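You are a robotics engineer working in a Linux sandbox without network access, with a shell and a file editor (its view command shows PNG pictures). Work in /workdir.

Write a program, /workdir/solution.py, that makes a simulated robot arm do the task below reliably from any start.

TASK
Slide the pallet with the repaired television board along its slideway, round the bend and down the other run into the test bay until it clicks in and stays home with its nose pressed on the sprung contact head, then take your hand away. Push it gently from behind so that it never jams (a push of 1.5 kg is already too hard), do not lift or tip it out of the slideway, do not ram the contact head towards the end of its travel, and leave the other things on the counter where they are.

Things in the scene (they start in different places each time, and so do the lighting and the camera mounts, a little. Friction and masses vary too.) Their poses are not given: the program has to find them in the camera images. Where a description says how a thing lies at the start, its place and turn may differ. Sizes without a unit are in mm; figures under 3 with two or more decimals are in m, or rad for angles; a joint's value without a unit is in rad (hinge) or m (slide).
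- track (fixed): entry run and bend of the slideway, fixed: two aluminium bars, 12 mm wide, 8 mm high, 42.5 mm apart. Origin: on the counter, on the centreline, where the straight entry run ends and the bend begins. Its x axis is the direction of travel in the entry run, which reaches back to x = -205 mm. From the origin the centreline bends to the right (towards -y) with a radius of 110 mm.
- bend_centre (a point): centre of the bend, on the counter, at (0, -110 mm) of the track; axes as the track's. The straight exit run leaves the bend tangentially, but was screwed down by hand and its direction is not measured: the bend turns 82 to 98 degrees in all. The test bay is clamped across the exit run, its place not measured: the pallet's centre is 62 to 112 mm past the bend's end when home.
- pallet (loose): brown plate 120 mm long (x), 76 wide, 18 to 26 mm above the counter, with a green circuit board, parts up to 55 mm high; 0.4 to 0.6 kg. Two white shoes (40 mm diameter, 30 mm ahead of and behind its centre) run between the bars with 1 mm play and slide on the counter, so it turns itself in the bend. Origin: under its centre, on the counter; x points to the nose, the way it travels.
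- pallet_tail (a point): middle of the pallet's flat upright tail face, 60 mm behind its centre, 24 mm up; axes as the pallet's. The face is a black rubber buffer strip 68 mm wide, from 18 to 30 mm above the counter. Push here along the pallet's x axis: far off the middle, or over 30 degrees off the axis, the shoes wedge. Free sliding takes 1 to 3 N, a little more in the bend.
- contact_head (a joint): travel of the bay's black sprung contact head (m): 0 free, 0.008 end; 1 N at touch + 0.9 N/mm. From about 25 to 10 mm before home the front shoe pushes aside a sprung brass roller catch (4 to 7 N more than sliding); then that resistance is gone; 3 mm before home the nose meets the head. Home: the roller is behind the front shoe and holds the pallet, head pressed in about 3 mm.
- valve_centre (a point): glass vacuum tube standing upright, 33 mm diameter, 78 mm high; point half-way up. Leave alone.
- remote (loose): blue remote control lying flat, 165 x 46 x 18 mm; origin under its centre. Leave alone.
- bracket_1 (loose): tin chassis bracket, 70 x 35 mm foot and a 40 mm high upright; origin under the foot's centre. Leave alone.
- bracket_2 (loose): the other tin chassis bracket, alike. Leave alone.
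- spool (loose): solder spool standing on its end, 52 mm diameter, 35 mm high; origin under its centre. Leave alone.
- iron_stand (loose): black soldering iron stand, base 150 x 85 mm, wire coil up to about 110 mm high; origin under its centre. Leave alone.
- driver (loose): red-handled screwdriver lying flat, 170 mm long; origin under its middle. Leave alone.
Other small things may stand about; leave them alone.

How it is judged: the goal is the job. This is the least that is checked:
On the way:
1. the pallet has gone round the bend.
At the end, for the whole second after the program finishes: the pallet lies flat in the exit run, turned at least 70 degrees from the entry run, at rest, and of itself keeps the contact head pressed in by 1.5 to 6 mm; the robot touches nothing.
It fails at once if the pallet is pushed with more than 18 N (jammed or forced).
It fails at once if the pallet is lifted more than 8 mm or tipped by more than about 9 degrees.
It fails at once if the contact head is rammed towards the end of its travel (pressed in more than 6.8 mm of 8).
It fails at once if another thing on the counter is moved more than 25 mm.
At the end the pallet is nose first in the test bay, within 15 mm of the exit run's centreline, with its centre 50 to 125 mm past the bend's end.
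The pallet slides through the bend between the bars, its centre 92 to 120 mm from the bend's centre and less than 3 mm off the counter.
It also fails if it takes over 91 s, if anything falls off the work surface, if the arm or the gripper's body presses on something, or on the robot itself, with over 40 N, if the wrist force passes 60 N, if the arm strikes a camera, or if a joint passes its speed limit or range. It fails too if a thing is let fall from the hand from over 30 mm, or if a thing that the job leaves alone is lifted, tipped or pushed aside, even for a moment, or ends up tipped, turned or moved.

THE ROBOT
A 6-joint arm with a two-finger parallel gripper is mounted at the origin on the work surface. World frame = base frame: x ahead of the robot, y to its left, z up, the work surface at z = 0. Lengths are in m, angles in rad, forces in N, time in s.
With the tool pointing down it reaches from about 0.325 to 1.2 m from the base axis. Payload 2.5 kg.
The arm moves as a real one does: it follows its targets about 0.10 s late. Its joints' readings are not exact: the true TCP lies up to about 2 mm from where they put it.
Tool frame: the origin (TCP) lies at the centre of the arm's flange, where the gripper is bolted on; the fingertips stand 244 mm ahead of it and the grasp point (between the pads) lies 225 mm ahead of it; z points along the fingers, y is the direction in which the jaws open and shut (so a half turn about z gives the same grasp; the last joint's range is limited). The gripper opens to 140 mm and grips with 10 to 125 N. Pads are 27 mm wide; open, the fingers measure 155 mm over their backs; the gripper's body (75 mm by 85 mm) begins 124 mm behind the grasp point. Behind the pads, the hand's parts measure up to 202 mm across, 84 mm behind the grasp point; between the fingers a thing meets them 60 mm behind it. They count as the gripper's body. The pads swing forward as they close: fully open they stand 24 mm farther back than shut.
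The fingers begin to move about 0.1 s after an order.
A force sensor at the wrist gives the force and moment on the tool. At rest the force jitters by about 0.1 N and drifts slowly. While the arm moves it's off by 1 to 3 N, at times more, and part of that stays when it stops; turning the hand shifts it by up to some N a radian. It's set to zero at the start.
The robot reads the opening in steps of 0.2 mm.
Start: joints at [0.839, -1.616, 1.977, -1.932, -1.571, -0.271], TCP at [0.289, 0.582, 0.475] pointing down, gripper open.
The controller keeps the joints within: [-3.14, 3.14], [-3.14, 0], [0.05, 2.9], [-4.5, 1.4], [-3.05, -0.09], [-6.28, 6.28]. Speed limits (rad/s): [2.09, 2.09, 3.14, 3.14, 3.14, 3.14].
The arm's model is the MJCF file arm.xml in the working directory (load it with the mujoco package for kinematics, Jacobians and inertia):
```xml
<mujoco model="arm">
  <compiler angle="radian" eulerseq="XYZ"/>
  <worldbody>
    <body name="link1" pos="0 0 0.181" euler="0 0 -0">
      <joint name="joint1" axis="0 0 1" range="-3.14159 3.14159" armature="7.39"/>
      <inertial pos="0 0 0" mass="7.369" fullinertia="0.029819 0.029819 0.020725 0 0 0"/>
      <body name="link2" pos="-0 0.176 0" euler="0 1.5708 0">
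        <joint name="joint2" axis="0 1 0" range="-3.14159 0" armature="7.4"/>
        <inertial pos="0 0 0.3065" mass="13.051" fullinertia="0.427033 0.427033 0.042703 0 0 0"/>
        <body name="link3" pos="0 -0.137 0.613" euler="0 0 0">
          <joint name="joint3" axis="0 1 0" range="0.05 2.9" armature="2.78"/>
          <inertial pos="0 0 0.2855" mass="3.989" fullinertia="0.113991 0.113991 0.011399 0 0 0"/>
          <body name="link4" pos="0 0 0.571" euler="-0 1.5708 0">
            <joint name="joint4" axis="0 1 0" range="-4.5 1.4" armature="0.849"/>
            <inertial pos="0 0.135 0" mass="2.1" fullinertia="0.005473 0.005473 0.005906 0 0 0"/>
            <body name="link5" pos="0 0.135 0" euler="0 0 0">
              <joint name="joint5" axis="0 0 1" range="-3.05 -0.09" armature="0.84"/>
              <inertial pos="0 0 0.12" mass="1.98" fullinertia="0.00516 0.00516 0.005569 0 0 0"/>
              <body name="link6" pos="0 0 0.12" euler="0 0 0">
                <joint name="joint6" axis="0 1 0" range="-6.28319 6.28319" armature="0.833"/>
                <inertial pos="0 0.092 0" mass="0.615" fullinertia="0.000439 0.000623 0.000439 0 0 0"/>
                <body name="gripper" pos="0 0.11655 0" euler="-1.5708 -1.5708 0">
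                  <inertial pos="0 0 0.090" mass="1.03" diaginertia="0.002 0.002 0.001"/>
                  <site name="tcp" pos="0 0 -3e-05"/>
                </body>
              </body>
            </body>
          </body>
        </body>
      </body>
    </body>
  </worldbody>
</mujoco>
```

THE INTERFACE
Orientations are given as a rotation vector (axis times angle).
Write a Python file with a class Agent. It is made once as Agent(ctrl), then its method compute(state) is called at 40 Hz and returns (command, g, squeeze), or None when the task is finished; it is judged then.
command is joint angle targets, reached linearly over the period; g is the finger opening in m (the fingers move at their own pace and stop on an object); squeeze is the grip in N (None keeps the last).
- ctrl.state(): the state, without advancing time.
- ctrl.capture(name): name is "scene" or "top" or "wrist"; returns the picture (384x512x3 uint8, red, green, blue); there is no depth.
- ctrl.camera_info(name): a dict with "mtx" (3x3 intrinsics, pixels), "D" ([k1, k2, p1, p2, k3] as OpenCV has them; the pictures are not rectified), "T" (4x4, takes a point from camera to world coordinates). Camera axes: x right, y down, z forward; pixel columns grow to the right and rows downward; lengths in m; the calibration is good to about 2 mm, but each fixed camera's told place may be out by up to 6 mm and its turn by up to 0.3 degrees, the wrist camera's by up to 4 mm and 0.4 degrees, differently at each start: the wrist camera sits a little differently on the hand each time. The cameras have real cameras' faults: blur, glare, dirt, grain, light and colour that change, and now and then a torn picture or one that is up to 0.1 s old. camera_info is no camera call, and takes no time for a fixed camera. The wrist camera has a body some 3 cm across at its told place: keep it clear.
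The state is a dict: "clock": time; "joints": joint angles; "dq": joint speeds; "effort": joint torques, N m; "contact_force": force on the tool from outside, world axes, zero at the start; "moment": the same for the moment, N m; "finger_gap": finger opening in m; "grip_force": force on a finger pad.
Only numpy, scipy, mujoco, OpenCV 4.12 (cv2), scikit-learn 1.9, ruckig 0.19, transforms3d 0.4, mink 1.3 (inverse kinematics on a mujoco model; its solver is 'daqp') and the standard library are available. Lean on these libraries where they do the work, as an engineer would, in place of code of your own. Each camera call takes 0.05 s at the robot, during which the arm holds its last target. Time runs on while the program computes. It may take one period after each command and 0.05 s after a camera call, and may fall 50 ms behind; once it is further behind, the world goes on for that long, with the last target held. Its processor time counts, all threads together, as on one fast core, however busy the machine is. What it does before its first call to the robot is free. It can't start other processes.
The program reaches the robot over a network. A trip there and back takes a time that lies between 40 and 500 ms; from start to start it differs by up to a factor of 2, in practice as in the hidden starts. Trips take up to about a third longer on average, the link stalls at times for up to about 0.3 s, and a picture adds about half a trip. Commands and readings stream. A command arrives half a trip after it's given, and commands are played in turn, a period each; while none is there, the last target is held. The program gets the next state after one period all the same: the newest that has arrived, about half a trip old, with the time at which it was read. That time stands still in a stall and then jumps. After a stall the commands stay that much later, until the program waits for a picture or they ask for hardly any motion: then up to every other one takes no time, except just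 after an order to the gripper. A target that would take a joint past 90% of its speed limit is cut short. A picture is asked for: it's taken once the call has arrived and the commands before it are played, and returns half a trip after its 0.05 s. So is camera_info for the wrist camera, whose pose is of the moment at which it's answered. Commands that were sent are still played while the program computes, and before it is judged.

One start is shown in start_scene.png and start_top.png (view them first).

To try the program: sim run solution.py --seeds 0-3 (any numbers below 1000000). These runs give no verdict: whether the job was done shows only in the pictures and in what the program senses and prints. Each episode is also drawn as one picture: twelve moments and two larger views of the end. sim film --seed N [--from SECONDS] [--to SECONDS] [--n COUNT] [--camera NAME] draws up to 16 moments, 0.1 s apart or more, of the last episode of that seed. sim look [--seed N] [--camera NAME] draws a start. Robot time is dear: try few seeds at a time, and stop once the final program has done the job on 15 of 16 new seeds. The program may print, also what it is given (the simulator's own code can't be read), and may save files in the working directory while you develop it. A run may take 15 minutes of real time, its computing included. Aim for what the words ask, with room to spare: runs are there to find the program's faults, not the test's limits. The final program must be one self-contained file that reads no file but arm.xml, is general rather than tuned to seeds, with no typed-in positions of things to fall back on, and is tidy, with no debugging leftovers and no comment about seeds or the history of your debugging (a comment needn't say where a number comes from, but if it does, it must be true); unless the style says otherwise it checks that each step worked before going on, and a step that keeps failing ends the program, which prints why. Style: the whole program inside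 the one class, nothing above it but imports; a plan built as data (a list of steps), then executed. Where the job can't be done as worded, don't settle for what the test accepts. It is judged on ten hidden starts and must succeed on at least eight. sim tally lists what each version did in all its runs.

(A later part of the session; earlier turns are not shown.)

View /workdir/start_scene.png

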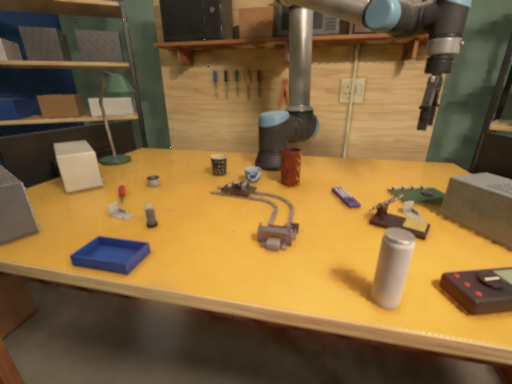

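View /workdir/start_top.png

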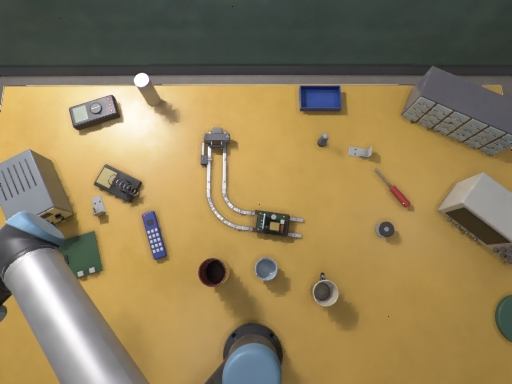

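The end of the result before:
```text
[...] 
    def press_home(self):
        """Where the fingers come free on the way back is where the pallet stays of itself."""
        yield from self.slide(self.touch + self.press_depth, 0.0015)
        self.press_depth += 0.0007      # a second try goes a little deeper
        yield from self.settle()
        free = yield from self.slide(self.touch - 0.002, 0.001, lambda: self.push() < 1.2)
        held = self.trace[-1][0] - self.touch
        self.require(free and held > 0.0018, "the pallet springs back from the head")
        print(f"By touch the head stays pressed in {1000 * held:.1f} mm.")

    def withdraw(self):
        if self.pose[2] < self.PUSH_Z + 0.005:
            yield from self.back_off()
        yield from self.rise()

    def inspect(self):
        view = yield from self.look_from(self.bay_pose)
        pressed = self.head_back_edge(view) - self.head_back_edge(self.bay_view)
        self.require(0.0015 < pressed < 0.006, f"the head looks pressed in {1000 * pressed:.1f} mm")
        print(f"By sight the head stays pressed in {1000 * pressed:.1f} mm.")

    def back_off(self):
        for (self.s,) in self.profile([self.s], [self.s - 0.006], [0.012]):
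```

```bash
cd /workdir; sim run solution.py --seeds 108-115 | grep -v drawn; sim tally solution.py; python -c "
import cv2,glob,numpy as np
ims=[]
for s in range(100,116):
    im=cv2.imread(sorted(glob.glob(f'pics/film_*_{s}.png'))[-1]); ims.append(np.hstack([im[0:225,0:300],im[450:675,900:1200],cv2.resize(im[700:1000,200:440],(180,225))]))
cv2.imwrite('/tmp/a.png',np.vstack([np.hstack(ims[i:i+2]) for i in range(0,16,2)]))"
```

View /tmp/a.png

```text
seed 108: ran (64.33 s, 0.53 s of it while the program computed)
  peaks (forces smoothed over 0.04 s; joint_speed as a share of its limit): {'wrist_N': 7.94, 'joint_speed': 0.41}
  printed:
    Bend 83.9 deg, head 140 mm past it.
    Head met 20.6 mm after the catch.
    By touch the head stays pressed in 2.7 mm.
    By sight the head stays pressed in 2.4 mm.
    Done: the pallet is home.
seed 109: ran (62.84 s, 0.53 s of it while the program computed)
  peaks (forces smoothed over 0.04 s; joint_speed as a share of its limit): {'wrist_N': 8.16, 'joint_speed': 0.41}
  printed:
    Bend 90.0 deg, head 146 mm past it.
    Head met 20.5 mm after the catch.
    By touch the head stays pressed in 2.7 mm.
    By sight the head stays pressed in 3.7 mm.
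    Done: the pallet is home.
seed 110: ran (64.21 s, 0.51 s of it while the program computed)
  peaks (forces smoothed over 0.04 s; joint_speed as a share of its limit): {'wrist_N': 7.69, 'joint_speed': 0.41}
  printed:
    Bend 86.1 deg, head 124 mm past it.
    Head met 20.5 mm after the catch.
    By touch the head stays pressed in 2.7 mm.
    By sight the head stays pressed in 2.3 mm.
    Done: the pallet is home.
seed 111: ran (63.15 s, 0.57 s of it while the program computed)
  peaks (forces smoothed over 0.04 s; joint_speed as a share of its limit): {'wrist_N': 8.03, 'joint_speed': 0.4}
  printed:
    Bend 84.9 deg, head 141 mm past it.
    Head met 20.8 mm after the catch.
    By touch the head stays pressed in 2.8 mm.
    By sight the head stays pressed in 3.8 mm.
    Done: the pallet is home.
seed 112: ran (63.66 s, 0.52 s of it while the program computed)
  peaks (forces smoothed over 0.04 s; joint_speed as a share of its limit): {'wrist_N': 9.53, 'joint_speed': 0.41}
  printed:
    Bend 94.0 deg, head 134 mm past it.
    Head met 20.6 mm after the catch.
    By touch the head stays pressed in 2.5 mm.
    By sight the head stays pressed in 2.7 mm.
    Done: the pallet is home.
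seed 113: ran (63.12 s, 0.55 s of it while the program computed)
  peaks (forces smoothed over 0.04 s; joint_speed as a share of its limit): {'wrist_N': 8.77, 'joint_speed': 0.41}
  printed:
    Bend 95.2 deg, head 122 mm past it.
    Head met 20.5 mm after the catch.
    By touch the head stays pressed in 2.7 mm.
    By sight the head stays pressed in 4.3 mm.
    Done: the pallet is home.
seed 114: ran (64.62 s, 0.5 s of it while the program computed)
  peaks (forces smoothed over 0.04 s; joint_speed as a share of its limit): {'wrist_N': 8.08, 'joint_speed': 0.4}
  printed:
    Bend 89.8 deg, head 164 mm past it.
    Head met 20.7 mm after the catch.
    By touch the head stays pressed in 2.8 mm.
    By sight the head stays pressed in 3.4 mm.
    Done: the pallet is home.
seed 115: ran (64.47 s, 0.58 s of it while the program computed)
  peaks (forces smoothed over 0.04 s; joint_speed as a share of its limit): {'wrist_N': 8.39, 'joint_speed': 0.4}
  printed:
    Bend 91.7 deg, head 129 mm past it.
    Head met 20.1 mm after the catch.
    By touch the head stays pressed in 2.8 mm.
    By sight the head stays pressed in 3.2 mm.
    Done: the pallet is home.
8 run
version 1, dev/explore.py: 2 runs, on seeds 1-2; peak wrist force 2 N, highest fall 0 mm, largest shift of a thing to be left alone 0 mm
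version 2, dev/logged.py: 2 runs, on seeds 1-2; peak wrist force 14 N, highest fall 0 mm, largest shift of a thing to be left alone 0 mm
version 3, dev/logged.py: 2 runs, on seeds 1-2; peak wrist force 11 N, highest fall 0 mm, largest shift of a thing to be left alone 0 mm
version 4, dev/logged.py: 4 runs, on seeds 3-6; peak wrist force 16 N, highest fall 0 mm, largest shift of a thing to be left alone 0 mm
version 5, dev/logged.py: 4 runs, on seeds 6-9; peak wrist force 10 N, highest fall 0 mm, largest shift of a thing to be left alone 0 mm
version 6, solution.py as it stands: 16 runs, on seeds 100-115; peak wrist force 10 N, highest fall 0 mm, largest shift of a thing to be left alone 6 mm
```

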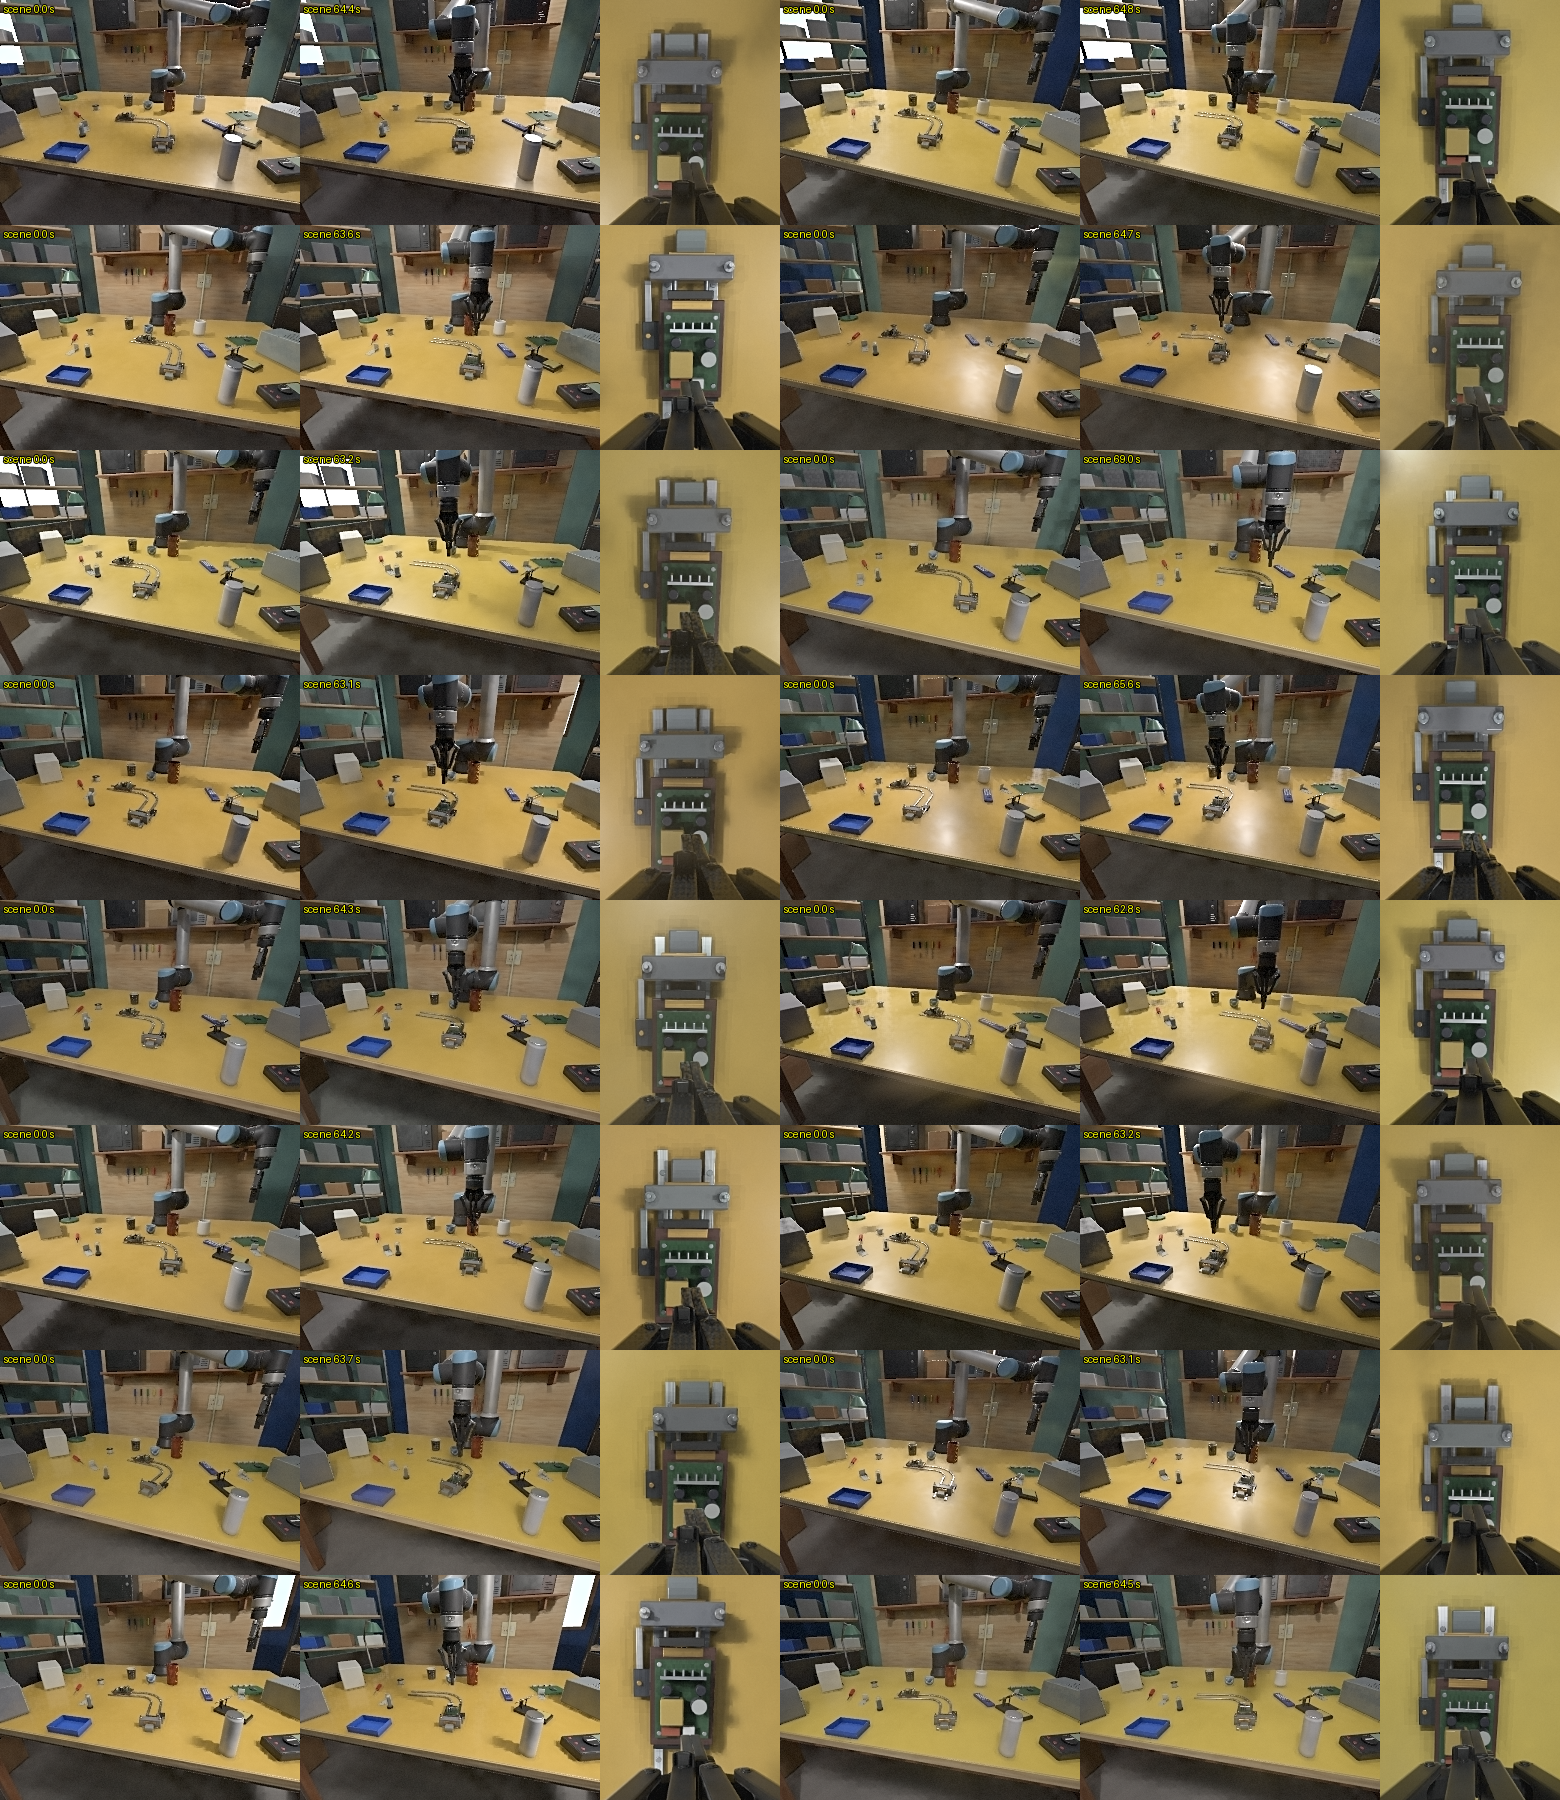

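```bash
cd /workdir; mkdir -p /tmp/f; for s in $(seq 100 115); do for c in top scene; do p=$(sim film --seed $s --from 0 --to 62 --n 2 --camera $c | sed 's/picture: //'); cp $p /tmp/f/${c}_$s.png; done; done; python -c "
import cv2;print(cv2.imread('/tmp/f/top_100.png').shape)"
```

View /tmp/f/top_100.png

```text
(450, 1200, 3)
```

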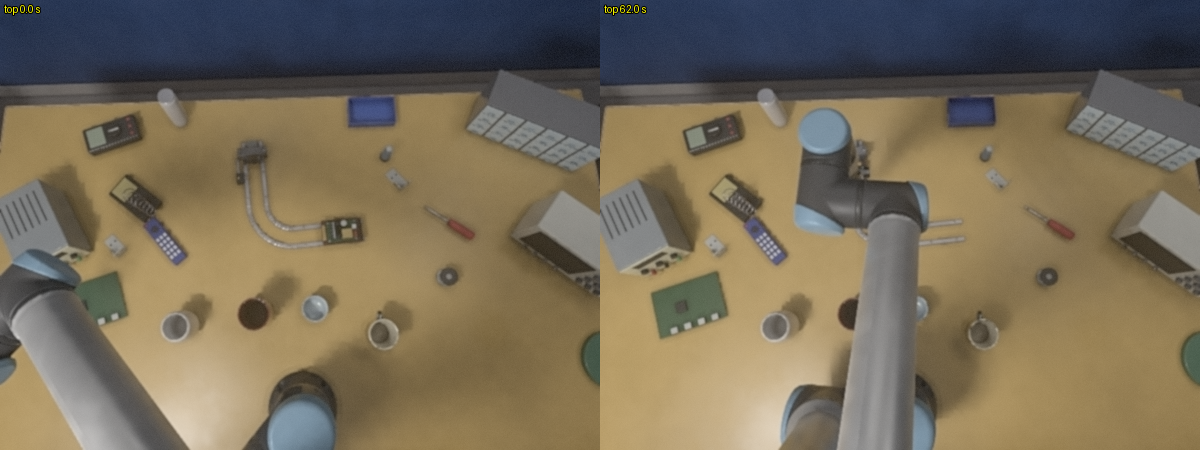

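```bash
cd /workdir; python -c "
import cv2,numpy as np
for c,crop,k in (('top',(slice(70,370),slice(50,520)),1),('scene',(slice(150,380),slice(100,570)),1)):
  ims=[]
  for s in range(100,116):
    im=cv2.imread(f'/tmp/f/{c}_{s}.png').astype('f4')+10; a,b=[np.log(cv2.GaussianBlur(x,(0,0),.8)) for x in (im[:,:600],im[:,600:])]
    d=b-a; d-=cv2.GaussianBlur(d,(0,0),6); d=np.clip(128+d*500,0,255).astype('u1')[crop].copy(); cv2.putText(d,str(s),(5,20),0,.7,(0,0,255),2); ims.append(d)
  cv2.imwrite(f'/tmp/{c}.png',np.vstack([np.hstack(ims[i:i+4]) for i in range(0,16,4)]))"
```

View /tmp/top.png

View /tmp/scene.png

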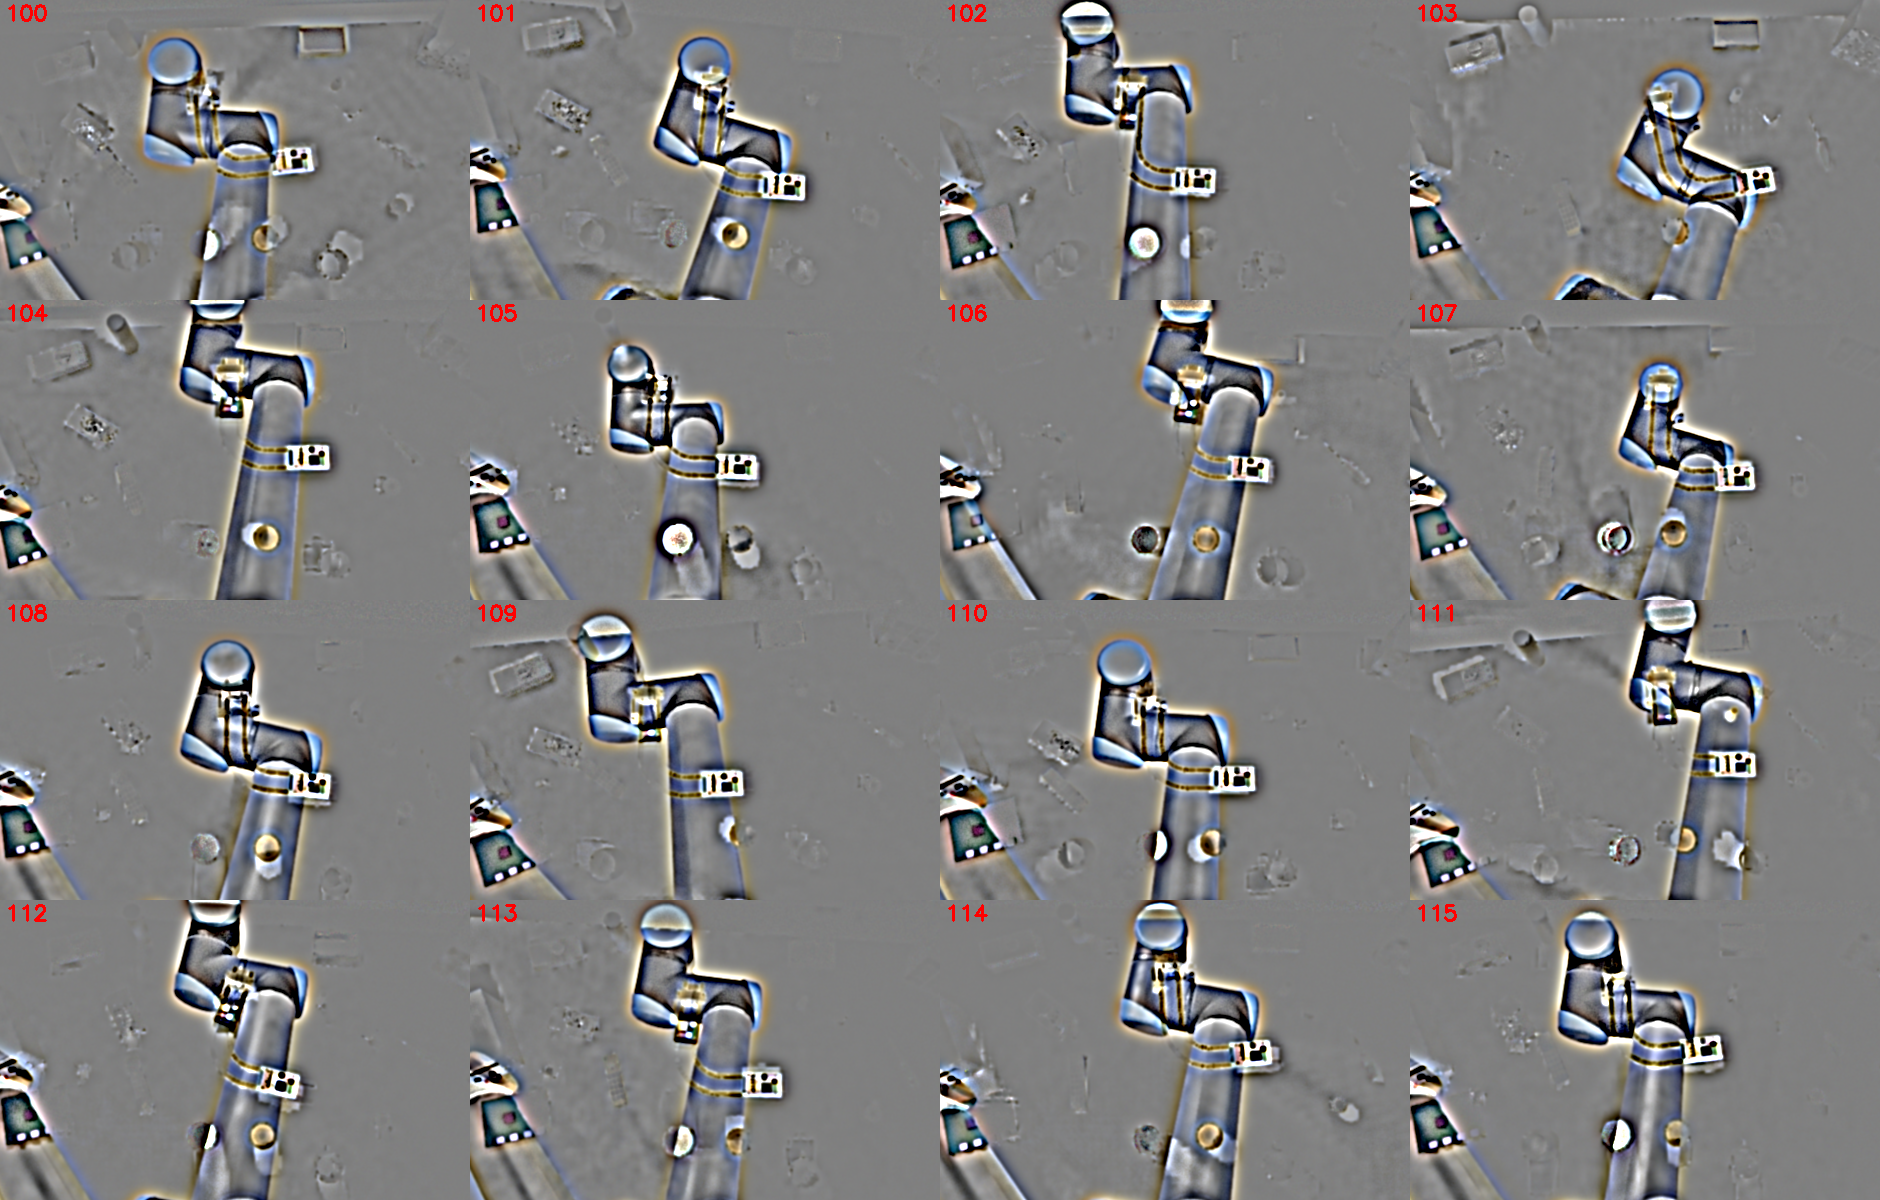

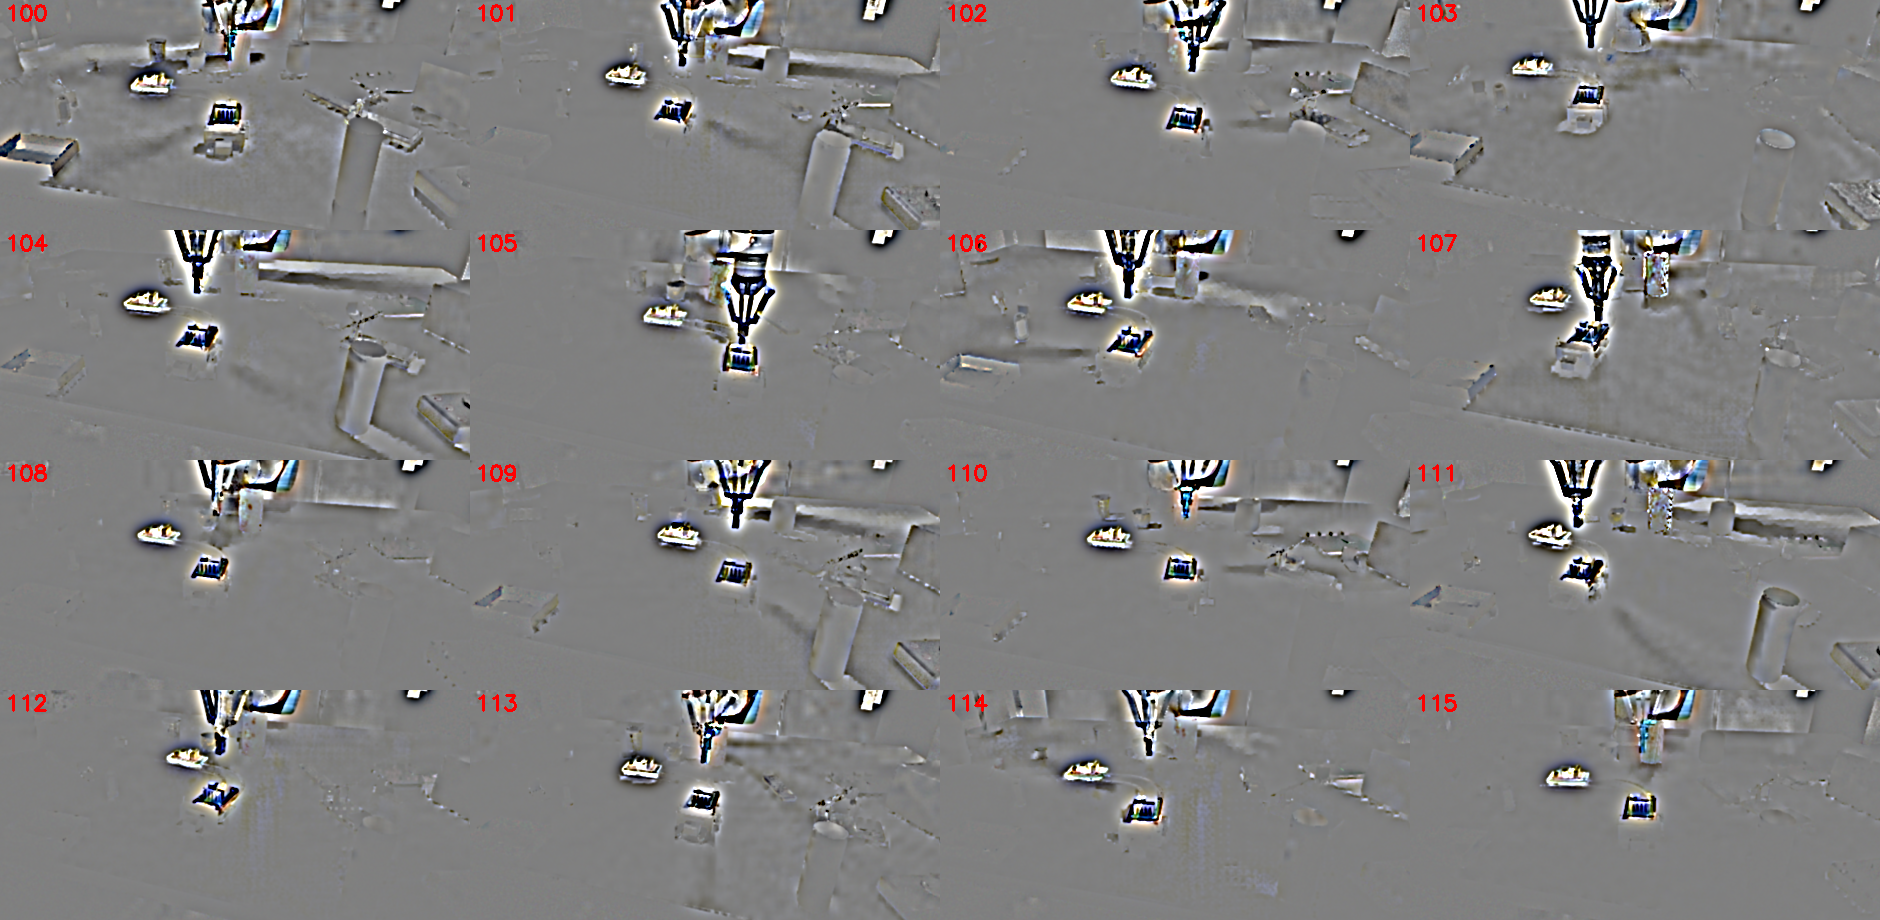

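```bash
cd /workdir; cp $(sim film --seed 107 --from 5 --to 27 --n 12 --camera top | sed 's/picture: //') /tmp/a.png;  cp $(sim film --seed 107 --from 7 --to 22 --n 6 --camera scene | sed 's/picture: //') /tmp/b.png
```

View /tmp/a.png

View /tmp/b.png

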